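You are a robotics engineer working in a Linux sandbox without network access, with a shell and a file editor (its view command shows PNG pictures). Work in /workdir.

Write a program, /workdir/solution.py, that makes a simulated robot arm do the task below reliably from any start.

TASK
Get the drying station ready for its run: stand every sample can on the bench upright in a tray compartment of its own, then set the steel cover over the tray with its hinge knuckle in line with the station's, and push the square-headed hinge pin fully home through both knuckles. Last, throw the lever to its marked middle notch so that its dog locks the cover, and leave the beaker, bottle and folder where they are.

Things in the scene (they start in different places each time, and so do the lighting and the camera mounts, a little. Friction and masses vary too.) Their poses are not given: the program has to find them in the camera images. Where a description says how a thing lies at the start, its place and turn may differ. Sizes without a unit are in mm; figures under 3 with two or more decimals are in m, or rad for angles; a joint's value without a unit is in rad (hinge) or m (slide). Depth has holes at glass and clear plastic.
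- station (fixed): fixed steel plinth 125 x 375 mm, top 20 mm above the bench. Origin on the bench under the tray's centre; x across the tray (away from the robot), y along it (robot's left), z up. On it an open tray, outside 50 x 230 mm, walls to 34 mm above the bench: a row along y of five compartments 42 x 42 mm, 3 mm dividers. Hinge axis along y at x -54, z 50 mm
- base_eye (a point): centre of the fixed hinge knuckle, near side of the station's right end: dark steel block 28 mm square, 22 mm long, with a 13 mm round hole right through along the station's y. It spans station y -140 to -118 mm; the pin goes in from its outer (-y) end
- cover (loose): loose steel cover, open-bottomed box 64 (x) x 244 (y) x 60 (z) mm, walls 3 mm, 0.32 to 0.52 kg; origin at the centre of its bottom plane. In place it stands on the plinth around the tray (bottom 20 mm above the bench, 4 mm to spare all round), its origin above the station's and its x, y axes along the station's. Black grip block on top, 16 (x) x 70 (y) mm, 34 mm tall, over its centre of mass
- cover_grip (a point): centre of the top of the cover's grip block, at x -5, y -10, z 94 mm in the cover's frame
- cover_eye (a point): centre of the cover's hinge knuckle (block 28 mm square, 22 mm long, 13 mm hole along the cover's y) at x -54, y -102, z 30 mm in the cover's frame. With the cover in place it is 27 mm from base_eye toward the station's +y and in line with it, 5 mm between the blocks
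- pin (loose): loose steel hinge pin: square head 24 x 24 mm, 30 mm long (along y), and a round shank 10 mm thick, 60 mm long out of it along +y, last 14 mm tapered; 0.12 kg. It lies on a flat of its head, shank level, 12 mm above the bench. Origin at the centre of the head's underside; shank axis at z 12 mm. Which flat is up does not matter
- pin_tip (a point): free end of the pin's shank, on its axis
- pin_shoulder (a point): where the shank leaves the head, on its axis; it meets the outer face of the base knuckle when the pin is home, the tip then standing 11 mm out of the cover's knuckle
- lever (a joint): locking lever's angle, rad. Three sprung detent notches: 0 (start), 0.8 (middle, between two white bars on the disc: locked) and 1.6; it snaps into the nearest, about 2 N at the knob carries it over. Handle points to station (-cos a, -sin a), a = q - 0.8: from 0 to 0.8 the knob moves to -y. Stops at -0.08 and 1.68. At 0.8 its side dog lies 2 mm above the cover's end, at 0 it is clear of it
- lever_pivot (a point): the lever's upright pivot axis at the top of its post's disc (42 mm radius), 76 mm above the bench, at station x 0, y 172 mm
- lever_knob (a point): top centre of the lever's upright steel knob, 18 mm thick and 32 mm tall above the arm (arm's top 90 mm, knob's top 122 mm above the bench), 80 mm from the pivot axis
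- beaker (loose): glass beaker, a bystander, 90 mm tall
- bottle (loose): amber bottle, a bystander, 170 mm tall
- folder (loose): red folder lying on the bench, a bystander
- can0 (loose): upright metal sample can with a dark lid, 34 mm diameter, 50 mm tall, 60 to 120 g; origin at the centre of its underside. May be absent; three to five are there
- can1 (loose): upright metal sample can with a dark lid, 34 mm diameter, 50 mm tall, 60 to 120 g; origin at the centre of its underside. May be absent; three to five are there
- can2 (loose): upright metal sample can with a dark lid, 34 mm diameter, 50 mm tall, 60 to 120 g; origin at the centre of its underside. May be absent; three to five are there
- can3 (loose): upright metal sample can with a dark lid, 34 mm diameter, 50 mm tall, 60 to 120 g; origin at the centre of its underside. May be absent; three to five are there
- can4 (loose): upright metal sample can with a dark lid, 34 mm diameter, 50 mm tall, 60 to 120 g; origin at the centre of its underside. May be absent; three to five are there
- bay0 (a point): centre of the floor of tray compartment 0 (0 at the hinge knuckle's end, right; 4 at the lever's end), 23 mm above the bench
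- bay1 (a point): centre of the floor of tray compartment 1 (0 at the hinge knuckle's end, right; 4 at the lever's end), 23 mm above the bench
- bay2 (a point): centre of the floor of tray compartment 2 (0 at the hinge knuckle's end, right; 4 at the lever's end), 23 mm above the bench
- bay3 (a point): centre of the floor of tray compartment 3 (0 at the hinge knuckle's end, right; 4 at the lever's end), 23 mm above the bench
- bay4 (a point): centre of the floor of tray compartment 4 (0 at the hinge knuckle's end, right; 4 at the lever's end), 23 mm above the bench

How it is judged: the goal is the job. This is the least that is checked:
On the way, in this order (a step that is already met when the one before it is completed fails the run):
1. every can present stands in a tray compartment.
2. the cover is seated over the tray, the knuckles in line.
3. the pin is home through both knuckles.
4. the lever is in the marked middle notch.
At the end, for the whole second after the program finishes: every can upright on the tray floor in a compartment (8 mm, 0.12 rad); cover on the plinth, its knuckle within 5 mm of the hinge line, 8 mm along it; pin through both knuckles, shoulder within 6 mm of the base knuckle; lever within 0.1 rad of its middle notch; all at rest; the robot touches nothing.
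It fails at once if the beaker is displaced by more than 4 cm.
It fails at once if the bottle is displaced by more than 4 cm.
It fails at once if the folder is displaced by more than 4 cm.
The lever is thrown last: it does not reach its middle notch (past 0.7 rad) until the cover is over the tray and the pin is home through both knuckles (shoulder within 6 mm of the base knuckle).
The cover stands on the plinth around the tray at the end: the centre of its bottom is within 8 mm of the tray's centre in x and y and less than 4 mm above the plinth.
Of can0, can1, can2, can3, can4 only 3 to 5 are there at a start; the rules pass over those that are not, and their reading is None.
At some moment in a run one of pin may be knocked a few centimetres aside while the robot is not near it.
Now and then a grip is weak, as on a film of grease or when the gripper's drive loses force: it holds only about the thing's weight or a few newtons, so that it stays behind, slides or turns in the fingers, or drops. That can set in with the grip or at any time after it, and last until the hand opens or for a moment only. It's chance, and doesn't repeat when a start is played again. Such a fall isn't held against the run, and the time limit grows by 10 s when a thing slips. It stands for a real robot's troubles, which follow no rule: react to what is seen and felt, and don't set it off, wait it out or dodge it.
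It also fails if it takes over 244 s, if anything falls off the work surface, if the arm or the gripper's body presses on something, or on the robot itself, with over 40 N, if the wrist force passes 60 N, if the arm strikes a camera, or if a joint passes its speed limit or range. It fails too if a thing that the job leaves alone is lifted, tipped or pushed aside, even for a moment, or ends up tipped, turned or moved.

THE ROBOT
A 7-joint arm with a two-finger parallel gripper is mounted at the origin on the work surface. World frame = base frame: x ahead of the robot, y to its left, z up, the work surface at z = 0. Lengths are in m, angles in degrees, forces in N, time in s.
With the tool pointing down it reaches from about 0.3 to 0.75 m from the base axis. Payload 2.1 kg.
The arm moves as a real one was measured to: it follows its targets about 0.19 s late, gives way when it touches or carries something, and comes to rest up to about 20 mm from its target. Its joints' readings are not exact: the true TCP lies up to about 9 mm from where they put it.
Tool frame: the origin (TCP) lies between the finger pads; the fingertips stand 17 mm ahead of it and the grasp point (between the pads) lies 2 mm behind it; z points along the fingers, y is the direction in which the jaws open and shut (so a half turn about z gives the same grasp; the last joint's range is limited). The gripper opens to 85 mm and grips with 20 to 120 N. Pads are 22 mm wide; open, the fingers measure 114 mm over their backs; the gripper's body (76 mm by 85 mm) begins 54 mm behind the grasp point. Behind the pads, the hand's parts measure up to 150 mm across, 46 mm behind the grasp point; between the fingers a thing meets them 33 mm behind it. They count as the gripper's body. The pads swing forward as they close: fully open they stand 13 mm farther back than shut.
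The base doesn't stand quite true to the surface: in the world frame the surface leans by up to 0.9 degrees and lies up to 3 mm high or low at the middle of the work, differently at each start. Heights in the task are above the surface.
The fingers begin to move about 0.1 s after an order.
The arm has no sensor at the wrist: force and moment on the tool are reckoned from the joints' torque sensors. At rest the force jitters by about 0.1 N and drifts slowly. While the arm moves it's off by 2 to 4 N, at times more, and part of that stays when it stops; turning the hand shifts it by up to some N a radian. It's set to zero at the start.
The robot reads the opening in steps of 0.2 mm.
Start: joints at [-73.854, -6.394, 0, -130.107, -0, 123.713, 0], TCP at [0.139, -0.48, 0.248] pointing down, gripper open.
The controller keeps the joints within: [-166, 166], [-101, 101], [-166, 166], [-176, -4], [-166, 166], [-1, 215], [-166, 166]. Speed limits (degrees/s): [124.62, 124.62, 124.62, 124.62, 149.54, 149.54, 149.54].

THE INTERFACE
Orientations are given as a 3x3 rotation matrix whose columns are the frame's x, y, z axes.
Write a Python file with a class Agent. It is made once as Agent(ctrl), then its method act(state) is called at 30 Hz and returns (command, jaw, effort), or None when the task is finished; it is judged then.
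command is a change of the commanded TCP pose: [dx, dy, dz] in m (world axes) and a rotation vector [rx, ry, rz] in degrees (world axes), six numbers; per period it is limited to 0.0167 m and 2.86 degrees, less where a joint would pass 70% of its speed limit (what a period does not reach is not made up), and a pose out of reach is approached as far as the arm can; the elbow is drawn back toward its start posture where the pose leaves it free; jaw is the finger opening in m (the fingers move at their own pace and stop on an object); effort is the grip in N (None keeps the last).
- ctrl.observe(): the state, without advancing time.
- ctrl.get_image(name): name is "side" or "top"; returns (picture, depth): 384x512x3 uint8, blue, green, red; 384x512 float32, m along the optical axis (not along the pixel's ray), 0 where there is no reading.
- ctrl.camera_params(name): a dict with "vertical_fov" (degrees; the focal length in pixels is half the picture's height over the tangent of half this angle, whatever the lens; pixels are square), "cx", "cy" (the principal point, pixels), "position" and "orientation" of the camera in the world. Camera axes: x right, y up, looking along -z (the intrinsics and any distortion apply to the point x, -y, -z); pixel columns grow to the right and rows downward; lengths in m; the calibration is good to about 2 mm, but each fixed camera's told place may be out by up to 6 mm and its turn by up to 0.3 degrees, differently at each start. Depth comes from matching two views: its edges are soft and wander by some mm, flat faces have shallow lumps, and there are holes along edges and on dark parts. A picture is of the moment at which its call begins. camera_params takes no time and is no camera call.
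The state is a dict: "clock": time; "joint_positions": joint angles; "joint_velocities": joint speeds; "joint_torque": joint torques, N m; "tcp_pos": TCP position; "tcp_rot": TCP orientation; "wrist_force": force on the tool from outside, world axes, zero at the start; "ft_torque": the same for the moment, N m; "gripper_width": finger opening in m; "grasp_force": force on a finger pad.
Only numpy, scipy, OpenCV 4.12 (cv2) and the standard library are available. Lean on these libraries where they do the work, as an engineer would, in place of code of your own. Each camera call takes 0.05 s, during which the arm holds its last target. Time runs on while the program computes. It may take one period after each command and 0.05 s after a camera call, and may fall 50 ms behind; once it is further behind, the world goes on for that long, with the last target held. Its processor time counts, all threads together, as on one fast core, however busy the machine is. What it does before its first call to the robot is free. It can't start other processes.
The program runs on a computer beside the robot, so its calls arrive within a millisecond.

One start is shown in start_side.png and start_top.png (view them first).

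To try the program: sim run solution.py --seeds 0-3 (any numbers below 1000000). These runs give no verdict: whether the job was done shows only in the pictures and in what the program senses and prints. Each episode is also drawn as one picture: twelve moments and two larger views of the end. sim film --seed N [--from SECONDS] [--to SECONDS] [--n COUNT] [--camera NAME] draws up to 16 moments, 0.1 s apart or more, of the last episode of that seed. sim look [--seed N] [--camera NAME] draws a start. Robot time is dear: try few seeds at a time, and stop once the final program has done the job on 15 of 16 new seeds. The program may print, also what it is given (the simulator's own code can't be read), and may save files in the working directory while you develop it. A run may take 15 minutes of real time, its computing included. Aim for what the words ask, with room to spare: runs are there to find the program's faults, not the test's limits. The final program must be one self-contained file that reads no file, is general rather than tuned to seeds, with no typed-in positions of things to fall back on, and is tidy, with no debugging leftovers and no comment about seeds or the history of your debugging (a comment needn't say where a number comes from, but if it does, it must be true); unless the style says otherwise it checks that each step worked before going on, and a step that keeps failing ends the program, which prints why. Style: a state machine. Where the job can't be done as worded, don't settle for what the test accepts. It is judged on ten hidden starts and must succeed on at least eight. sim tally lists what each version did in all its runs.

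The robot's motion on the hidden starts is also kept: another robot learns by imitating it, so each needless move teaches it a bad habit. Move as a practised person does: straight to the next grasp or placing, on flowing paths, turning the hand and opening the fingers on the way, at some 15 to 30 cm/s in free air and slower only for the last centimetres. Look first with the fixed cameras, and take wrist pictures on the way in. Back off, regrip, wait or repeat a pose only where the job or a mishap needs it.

View /workdir/start_side.png

View /workdir/start_top.png

```bash
cd /workdir; ls -la; sim --help; sim run --help; sim film --help; sim look --help; nproc; python3 -V; python3 -c "import matplotlib; print(matplotlib.__version__)"
```

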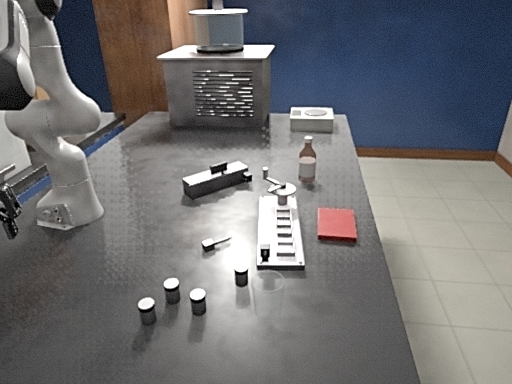

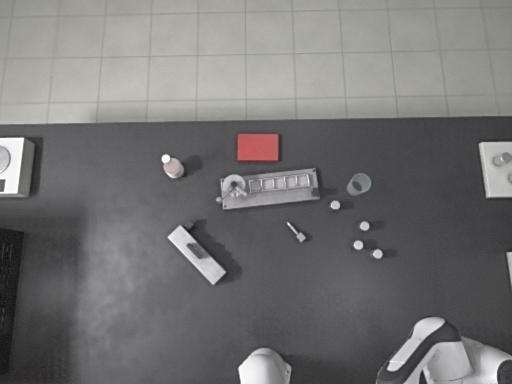

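```text
total 520
drwxr-xr-x  3 agent agent   4096 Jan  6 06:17 .
drwxr-xr-x 23 root  root    4096 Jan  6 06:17 ..
drwxr-xr-x  2 agent agent   4096 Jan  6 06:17 pics
-rw-r--r--  1 agent agent 293161 Jan  1  1970 start_side.png
-rw-r--r--  1 agent agent 224657 Jan  1  1970 start_top.png
usage: sim [-h] {run,look,film,tally} ...

positional arguments:
  {run,look,film,tally}

options:
  -h, --help            show this help message and exit
usage: sim run [-h] [--seeds SEEDS] [--film] program

positional arguments:
  program

options:
  -h, --help     show this help message and exit
  --seeds SEEDS
  --film
usage: sim film [-h] [--seed SEED] [--from START] [--to STOP] [--n N]
                [--camera CAMERA]

options:
  -h, --help       show this help message and exit
  --seed SEED
  --from START
  --to STOP
  --n N
  --camera CAMERA
usage: sim look [-h] [--seed SEED] [--camera CAMERA]

options:
  -h, --help       show this help message and exit
  --seed SEED
  --camera CAMERA
4
Python 3.13.15
Traceback (most recent call last):
  File "<string>", line 1, in <module>
    import matplotlib; print(matplotlib.__version__)
    ^^^^^^^^^^^^^^^^^
ModuleNotFoundError: No module named 'matplotlib'
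```

```bash
cd /workdir; mkdir -p dev data; cat > dev/grab.py <<'E'
import numpy as np, pickle, time, os
class Agent:
    def __init__(s, ctrl):
        s.c=ctrl
    def act(s, st):
        d={'st':st}
        for n in ('top','side'):
            d[n+'_p']=s.c.camera_params(n)
            d[n]=[s.c.get_image(n) for _ in range(6)]
        print(st, d['top_p'], d['side_p'])
        k=len([f for f in os.listdir('/workdir/data') if f.startswith('s')])
        pickle.dump(d,open('/workdir/data/s%d_%d.pkl'%(k,int(abs(d['top_p']['position'][0])*1e6)),'wb'))
        return None
E
time sim run dev/grab.py --seeds 0-1; ls data pics; python3 -c "import scipy,cv2,numpy;print(scipy.__version__,cv2.__version__,numpy.__version__)"
```

```text
seed 0: ran (1.9 s)
  peaks (forces smoothed over 0.04 s; joint_speed as a share of its limit): {'wrist_N': 0.06, 'joint_speed': 0.0}
  printed:
    {'clock': 0.0, 'joint_positions': array([-7.38557960e+01, -6.08814108e+00,  2.93700978e-03, -1.30057314e+02,
           -1.15924747e-05,  1.23714767e+02,  2.89364369e-03]), 'joint_velocities': array([-0.07010164, -0.05011908, -0.05272614, -0.02155126,  0.03544511,
            0.1257595 ,  0.01561706]), 'joint_torque': array([ -0.05936309, -26.72133598,  -0.16868985,  22.85376626,
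             0.58346518,   2.57714398,  -0.04682034]), 'tcp_pos': array([ 0.13902754, -0.48019135,  0.24604105]), 'tcp_rot': array([[ 2.78053610e-01, -9.60564757e-01, -1.24022768e-03],
           [-9.60555295e-01, -2.78056376e-01,  4.26348941e-03],
           [-4.44021088e-03,  5.82864275e-06, -9.99990142e-01]]), 'wrist_force': array([0., 0., 0.]), 'ft_torque': array([-0.00370726, -0.00239799, -0.00557631]), 'grasp_force': 0.0, 'gripper_width': 0.08536} {'vertical_fov': 57.768979680618095, 'cx': 250.3827219577906, 'cy': 200.65556577371103, 'position': array([0.36310442, 0.00506625, 1.33025758]), 'orientation': array([[-0.00729532,  0.98267512, -0.18519286],
           [-0.99994939, -0.00845211, -0.00545767],
           [-0.00692838,  0.18514367,  0.98268704]])} {'vertical_fov': 53.45571149188469, 'cx': 253.80169841695601, 'cy': 190.24607494432792, 'position': array([ 0.7235367 , -1.00195303,  0.59915442]), 'orientation': array([[ 0.99171034, -0.06474639,  0.11098881],
           [ 0.12813048,  0.43340478, -0.89204421],
           [ 0.00965356,  0.89887051,  0.43810799]])}
seed 1: ran (1.9 s)
  peaks (forces smoothed over 0.04 s; joint_speed as a share of its limit): {'wrist_N': 0.07, 'joint_speed': 0.0}
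  printed:
    {'clock': 0.0, 'joint_positions': array([-7.38539303e+01, -6.08703468e+00,  3.44354394e-04, -1.30059328e+02,
            5.12158465e-04,  1.23719638e+02, -7.75470735e-04]), 'joint_velocities': array([-0.06797474,  0.01099081,  0.06856708,  0.08108568,  0.04438864,
            0.04500345,  0.01456765]), 'joint_torque': array([  0.32373122, -26.85046027,   0.24854293,  22.80948693,
             0.58792941,   2.56569253,  -0.04812645]), 'tcp_pos': array([ 0.13902522, -0.48019862,  0.24602291]), 'tcp_rot': array([[ 2.78098364e-01, -9.60551827e-01, -1.21976327e-03],
           [-9.60542479e-01, -2.78101039e-01,  4.23760086e-03],
           [-4.40965268e-03, -6.83543528e-06, -9.99990277e-01]]), 'wrist_force': array([0., 0., 0.]), 'ft_torque': array([ 0.00550276, -0.01259005,  0.0037249 ]), 'grasp_force': 0.0, 'gripper_width': 0.08536} {'vertical_fov': 57.768979680618095, 'cx': 250.3827219577906, 'cy': 200.65556577371103, 'position': array([0.36202913, 0.02785545, 1.35147395]), 'orientation': array([[-1.98710819e-02,  9.83355401e-01, -1.80602587e-01],
           [-9.99794855e-01, -2.02527672e-02, -2.69445587e-04],
           [-3.92266293e-03,  1.80560183e-01,  9.83556116e-01]])} {'vertical_fov': 53.45571149188469, 'cx': 253.80169841695601, 'cy': 190.24607494432792, 'position': array([ 0.73063963, -0.98207663,  0.61844517]), 'orientation': array([[ 0.99295351, -0.01821723,  0.11709597],
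           [ 0.11234894,  0.45903697, -0.88128473],
           [-0.03769681,  0.88823037,  0.45784905]])}
2 run
data:
s0_363104.pkl
s1_362029.pkl

pics:
1.16.1 4.12.0 2.3.5

real	0m15.247s
user	0m0.045s
sys	0m0.021s
```

```bash
cd /workdir; rm data/*; sed -i "s/print(st, d\['top_p'\], d\['side_p'\])/pass/; s/'\/workdir\/data\/s%d_%d.pkl'%(k,int(abs(d\['top_p'\]\['position'\]\[0\])\*1e6))/'\/workdir\/data\/s%d.pkl'%k/" dev/grab.py; cat dev/grab.py; for i in 0 1 2 3 4 5 6 7 8 9 10 11; do sim run dev/grab.py --seeds $i >/dev/null; done; ls data pics
cat > dev/v.py <<'E'
import numpy as np, pickle, cv2, sys
def load(i): return pickle.load(open(f'/workdir/data/s{i}.pkl','rb'))
def cloud(p,dep):
    f=192/np.tan(np.radians(p['vertical_fov'])/2)
    v,u=np.mgrid[:384,:512]
    P=np.stack([(u-p['cx'])/f*dep,-(v-p['cy'])/f*dep,-dep],-1)
    return P@p['orientation'].T+p['position']
if __name__=='__main__':
    ims=[]
    for i in range(12):
        d=load(i); ims.append(d['top'][0][0][110:320,110:430])
    cv2.imwrite('/tmp/a.png',cv2.resize(np.vstack([np.hstack(ims[r*3:r*3+3]) for r in range(4)]),None,fx=1.8,fy=1.8,interpolation=cv2.INTER_CUBIC))
    d=load(0)
    out=[]
    for n,sl in (('top',np.s_[130:300,150:400]),('side',np.s_[160:330,120:370])):
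        im=np.mean([a[0] for a in d[n]],0).astype(np.uint8); dep=d[n][0][1]
        z=cloud(d[n+'_p'],dep)[...,2]
        zc=cv2.applyColorMap(np.clip((z+.02)/.13*255,0,255).astype(np.uint8),cv2.COLORMAP_TURBO); zc[dep==0]=0
        out.append(np.hstack([cv2.resize(im[sl],None,fx=4,fy=4,interpolation=cv2.INTER_CUBIC),cv2.resize(zc[sl],None,fx=4,fy=4,interpolation=0)]))
        ds=np.array([a[1] for a in d[n]]); ok=(ds>0).all(0)
        print(n,np.median(ds.std(0)[sl][ok[sl]]), np.std([a[0] for a in d[n]],0).mean())
    cv2.imwrite('/tmp/b.png',np.vstack(out))
E
python3 dev/v.py
```

View /tmp/a.png

View /tmp/b.png

```text
import numpy as np, pickle, time, os
class Agent:
    def __init__(s, ctrl):
        s.c=ctrl
    def act(s, st):
        d={'st':st}
        for n in ('top','side'):
            d[n+'_p']=s.c.camera_params(n)
            d[n]=[s.c.get_image(n) for _ in range(6)]
        pass
        k=len([f for f in os.listdir('/workdir/data') if f.startswith('s')])
        pickle.dump(d,open('/workdir/data/s%d.pkl'%k,'wb'))
        return None
data:
s0.pkl
s1.pkl
s10.pkl
s11.pkl
s2.pkl
s3.pkl
s4.pkl
s5.pkl
s6.pkl
s7.pkl
s8.pkl
s9.pkl

pics:
top 0.0026464437 1.3158318053911602
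side 0.002464395 2.414407913405867
```

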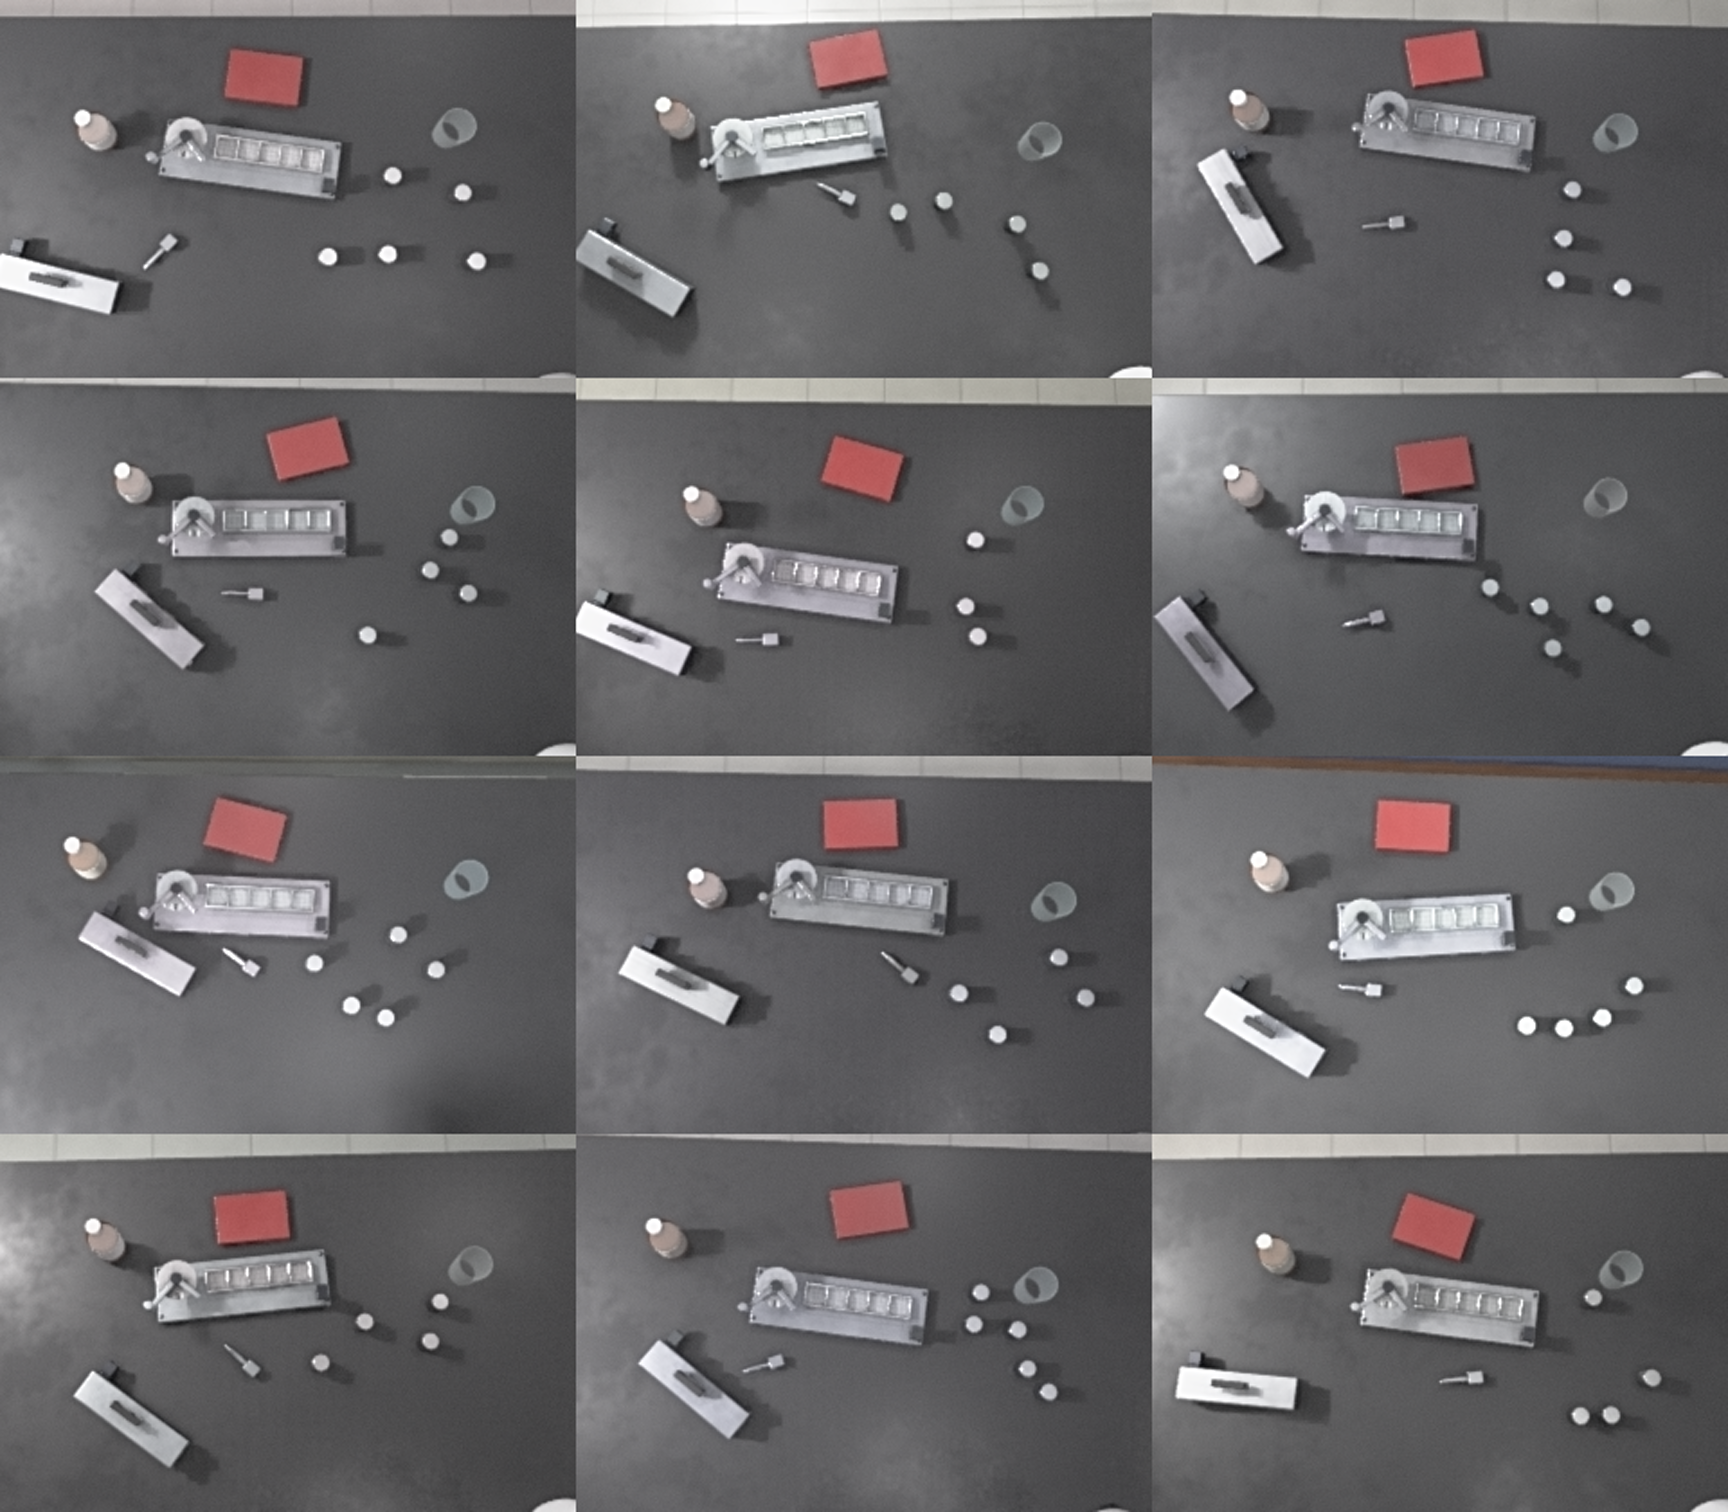

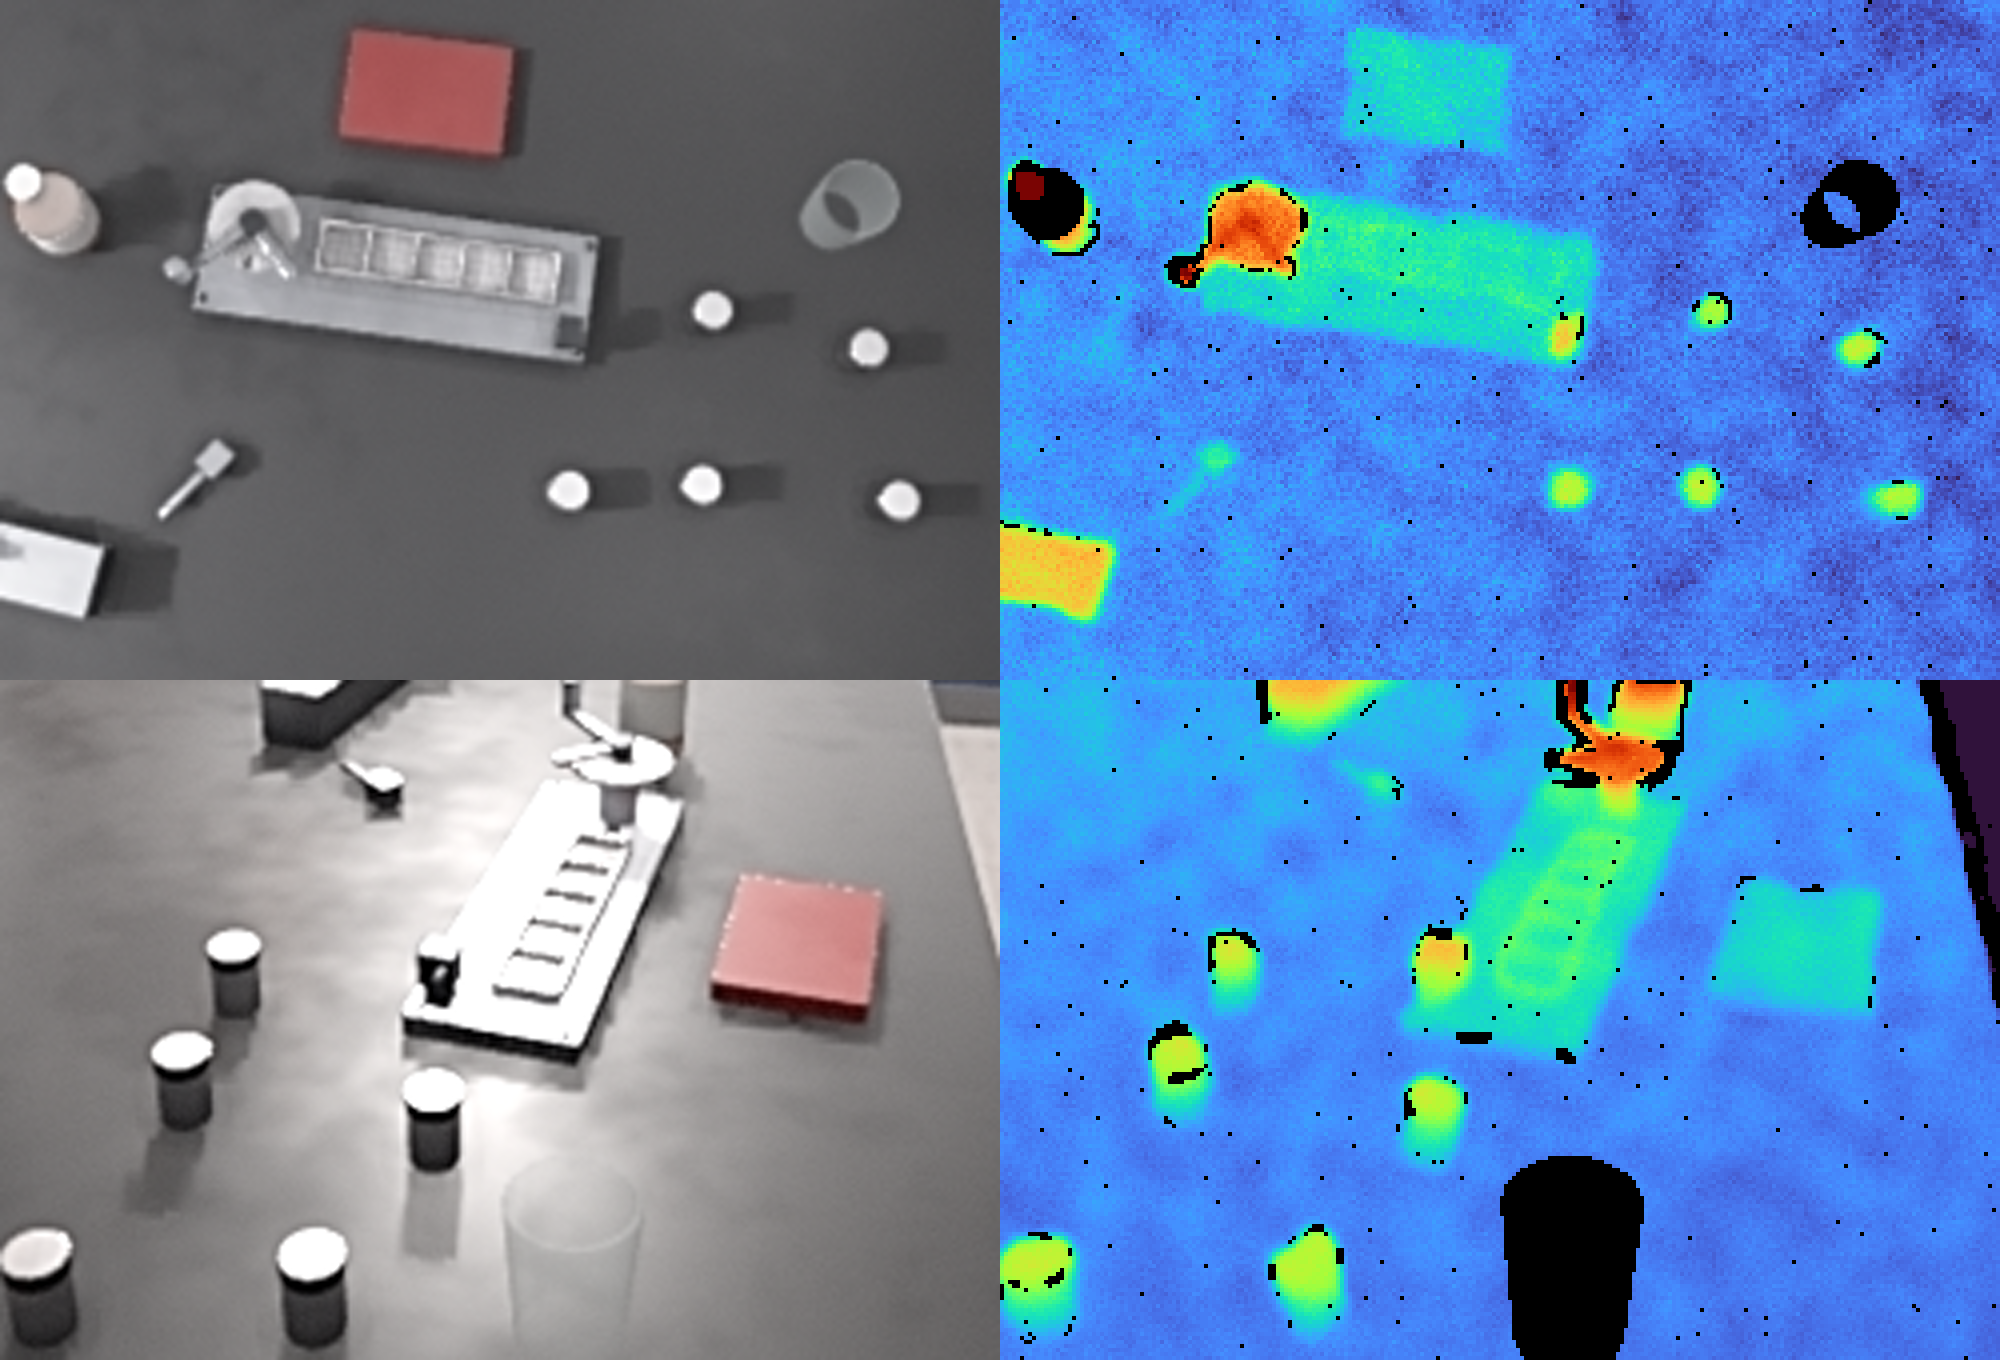

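```bash
cd /workdir; cat > dev/arm.py <<'E'
import numpy as np, pickle
from scipy.spatial.transform import Rotation as Ro
def Rd(yaw): return Ro.from_euler('z',yaw,degrees=True).as_matrix()@np.diag([1.,-1,-1])
class Agent:
    def __init__(s, ctrl):
        s.c=ctrl; s.g=s.run(); s.log=[]; s.ims=[]; s.jaw=.085
    def act(s, st):
        s.st=st
        return next(s.g,None)
    def step(s,p,R):
        d=np.r_[p-s.p,Ro.from_matrix(R@s.R.T).as_rotvec(degrees=True)]; s.p,s.R=p,R
        s.log.append((s.st,p,R))
        yield d,s.jaw,40
    def go(s,p,yaw,T,hold=1.,im=True):
        p0,R0=s.p,s.R; rv=Ro.from_matrix(Rd(yaw)@R0.T).as_rotvec(); n=int(T*30)
        for i in range(1,n+1):
            u=i/n; u=u**3*(10-15*u+6*u*u)
            yield from s.step(p0+u*(np.array(p)-p0),Ro.from_rotvec(u*rv).as_matrix()@R0)
        for i in range(int(hold*30)): yield from s.step(s.p,s.R)
        print(np.round(s.p,3),np.round((s.st['tcp_pos']-s.p)*1e3,1),np.round(Ro.from_matrix(s.st['tcp_rot']@s.R.T).as_rotvec(degrees=True),2),np.round(s.st['wrist_force'],1),np.round(s.st['joint_positions']))
        if im: s.ims.append((s.st,{n:[s.c.get_image(n) for _ in range(2)] for n in('top','side')}))
    def run(s):
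        s.p,s.R=s.st['tcp_pos'],s.st['tcp_rot']
        yield from s.go([.42,-.3,.15],-90,2)
        s.jaw=.034
        yield from s.go([.56,-.05,.15],-90,2)
        yield from s.go([.56,-.05,.10],-90,1)
        yield from s.go([.565,-.05,.10],-90,1,im=False)
        yield from s.go([.57,-.05,.10],-90,1,im=False)
        yield from s.go([.55,-.05,.10],-90,2,im=False)
        yield from s.go([.55,-.03,.10],-90,2,im=False)
        yield from s.go([.55,-.05,.10],-90,2,im=False)
        yield from s.go([.45,-.1,.12],0,2)
        s.jaw=0
        yield from s.go([.40,-.05,.05],0,2)
        yield from s.go([.40,-.05,-0.0],0,3)
        yield from s.go([.40,-.05,.15],0,1,im=False)
        yield from s.go([.35,.3,.2],90,2.5)
        pickle.dump((s.log,s.ims,{n:s.c.camera_params(n) for n in('top','side')}),open('/workdir/data/arm.pkl','wb'))
E
time sim run dev/arm.py --seeds 0
cat > dev/plot.py <<'E'
import numpy as np, cv2
def plot(t,series,path,W=1800,h=230):
    out=[]
    cols=[(0,0,220),(0,150,0),(220,0,0),(0,0,0),(200,0,200),(0,170,200),(120,120,120)]
    for name,Y in series:
        Y=np.array(Y,float).reshape(len(t),-1); im=np.full((h,W,3),255,np.uint8); lo,hi=np.nanmin(Y),np.nanmax(Y)+1e-9
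        X=((t-t[0])/(t[-1]-t[0])*(W-70)+60)
        for v in np.linspace(lo,hi,5):
            y=int((hi-v)/(hi-lo)*(h-30)+15); cv2.line(im,(60,y),(W,y),(225,)*3); cv2.putText(im,'%.1f'%v,(0,y+4),0,.45,(0,0,0))
        y=int((hi)/(hi-lo)*(h-30)+15); cv2.line(im,(60,y),(W,y),(150,)*3)
        for s in range(int(t[0])+1,int(t[-1])+1,max(1,int((t[-1]-t[0])/40)+1)):
            x=int((s-t[0])/(t[-1]-t[0])*(W-70)+60); cv2.line(im,(x,0),(x,h),(235,)*3); cv2.putText(im,str(s),(x,h-3),0,.4,(0,0,0))
        for k in range(Y.shape[1]): cv2.polylines(im,[np.c_[X,(hi-Y[:,k])/(hi-lo)*(h-30)+15].astype(np.int32)],False,cols[k],1,cv2.LINE_AA)
        cv2.putText(im,name,(70,14),0,.55,(0,0,0)); out.append(im)
    cv2.imwrite(path,np.vstack(out))
E
cat > dev/a2.py <<'E'
import pickle,numpy as np,cv2
from plot import plot
from v import cloud
from scipy.spatial.transform import Rotation as Ro
log,ims,cp=pickle.load(open('data/arm.pkl','rb'))
t=np.array([l[0]['clock'] for l in log]); P=np.array([l[0]['tcp_pos'] for l in log]); C=np.array([l[1] for l in log])
Cd=np.stack([np.interp(t-.16,t,C[:,k]) for k in range(3)],1)
plot(t,[('cmd',C*1e3),('err vs delayed',(P-Cd)*1e3),('rot',[Ro.from_matrix(l[0]['tcp_rot']@log[max(i-5,0)][2].T).as_rotvec(degrees=True) for i,l in enumerate(log)]),('F',[l[0]['wrist_force'] for l in log]),('T',[l[0]['ft_torque'] for l in log]),('w',[l[0]['gripper_width']*1e3 for l in log])],'/tmp/a.png')
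rows=[]
for k in (0,2,3):
    st,d=ims[k]; r=[]
    for n in ('top','side'):
        p=cp[n]; f=192/np.tan(np.radians(p['vertical_fov'])/2); q=p['orientation'].T@(st['tcp_pos']+[0,0,.06]-p['position']); u,v=int(p['cx']+f*q[0]/-q[2]),int(p['cy']-f*q[1]/-q[2])
        im,dep=d[n][0]; sl=np.s_[v-60:v+60,u-60:u+60]
        dc=cv2.applyColorMap(np.clip((dep+q[2]+(.15 if n=='side' else .35))/(.3 if n=='side' else .5)*255,0,255).astype(np.uint8),cv2.COLORMAP_TURBO); dc[dep==0]=0
        r+=[cv2.resize(im[sl],None,fx=4,fy=4,interpolation=cv2.INTER_CUBIC),cv2.resize(dc[sl],None,fx=4,fy=4,interpolation=0)]
    rows.append(np.hstack(r))
cv2.imwrite('/tmp/b.png',np.vstack(rows))
E
python3 dev/a2.py
```

View /tmp/a.png

View /tmp/b.png

```text
seed 0: ran (39.25 s, 0.05 s of it while the program computed)
  peaks (forces smoothed over 0.04 s; joint_speed as a share of its limit): {'wrist_N': 25.0, 'joint_speed': 0.6}
  printed:
    [ 0.42 -0.3   0.15] [-5.6  3.2 -0.3] [0.53 0.57 0.77] [ 0.1  1.2 -2.7] [ -47.    4.   12. -133.   -1.  137.   54.]
    [ 0.56 -0.05  0.15] [-1.2 -1.2 -2.6] [-0.42 -0.78  0.87] [ 0.6  0.5 -1.4] [ -16.   11.   11. -125.   -4.  136.   87.]
    [ 0.56 -0.05  0.1 ] [-5.  -2.  -2.1] [-0.62  1.22  0.84] [ 2.1  1.  -0.1] [ -10.   17.    5. -124.   -3.  140.   87.]
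    [ 0.565 -0.05   0.1  ] [-6.8 -1.5 -0. ] [-0.76  0.9   0.33] [ 0.6 -1.1 -0.2] [  -8.   17.    3. -124.   -3.  140.   87.]
    [ 0.57 -0.05  0.1 ] [-6.1 -1.4 -0.2] [-0.8   0.63  0.1 ] [-0.1  0.2 -1.7] [  -7.   18.    2. -123.   -2.  140.   87.]
    [ 0.55 -0.05  0.1 ] [ 3.8 -2.1 -5.7] [-0.78  1.44 -0.17] [ 0.1 -0.8 -1.1] [  -6.   17.    1. -125.   -2.  140.   87.]
    [ 0.55 -0.03  0.1 ] [ 3.8 -3.1 -5.8] [-0.58  1.42  1.34] [-0.7 -3.4 -2.4] [  -4.   17.    1. -125.   -2.  141.   87.]
    [ 0.55 -0.05  0.1 ] [ 2.7  0.6 -5.8] [-0.94  1.43 -0.21] [ 2.3  0.8 -1.4] [  -4.   17.   -0. -125.   -2.  141.   87.]
    [ 0.45 -0.1   0.12] [ 3.4 -0.2 -3.7] [-0.27  1.24 -0.48] [-4.7 -2.8 -1.1] [ -14.    2.    2. -143.   -1.  143.  -11.]
    [ 0.4  -0.05  0.05] [ 0.1 -2.3  2.2] [-0.03  0.76  1.23] [-5.6 -3.4 -1.1] [ -10.    3.    2. -155.   -1.  158.   -8.]
    [ 0.4  -0.05  0.  ] [-2.3 -1.  20.6] [0.03 0.38 1.21] [-14.    0.3  24. ] [  -9.    9.    1. -155.   -1.  164.   -8.]
    [ 0.4  -0.05  0.15] [ 4.7 -3.5  0.1] [-0.65 -0.7   1.04] [-4.8 -1.  -1.7] [  -8.  -13.    1. -154.   -1.  142.   -8.]
    [0.35 0.3  0.2 ] [-2.5  1.5 -2.1] [ 1.12 -0.45 -0.88] [-2.8 -9.7 -0.1] [  32.  -10.    9. -142.    3.  134.  -50.]
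seed 0 drawn, picture: /workdir/pics/film_15_0.png
1 run

real	1m30.147s
user	0m0.069s
sys	0m0.009s
```

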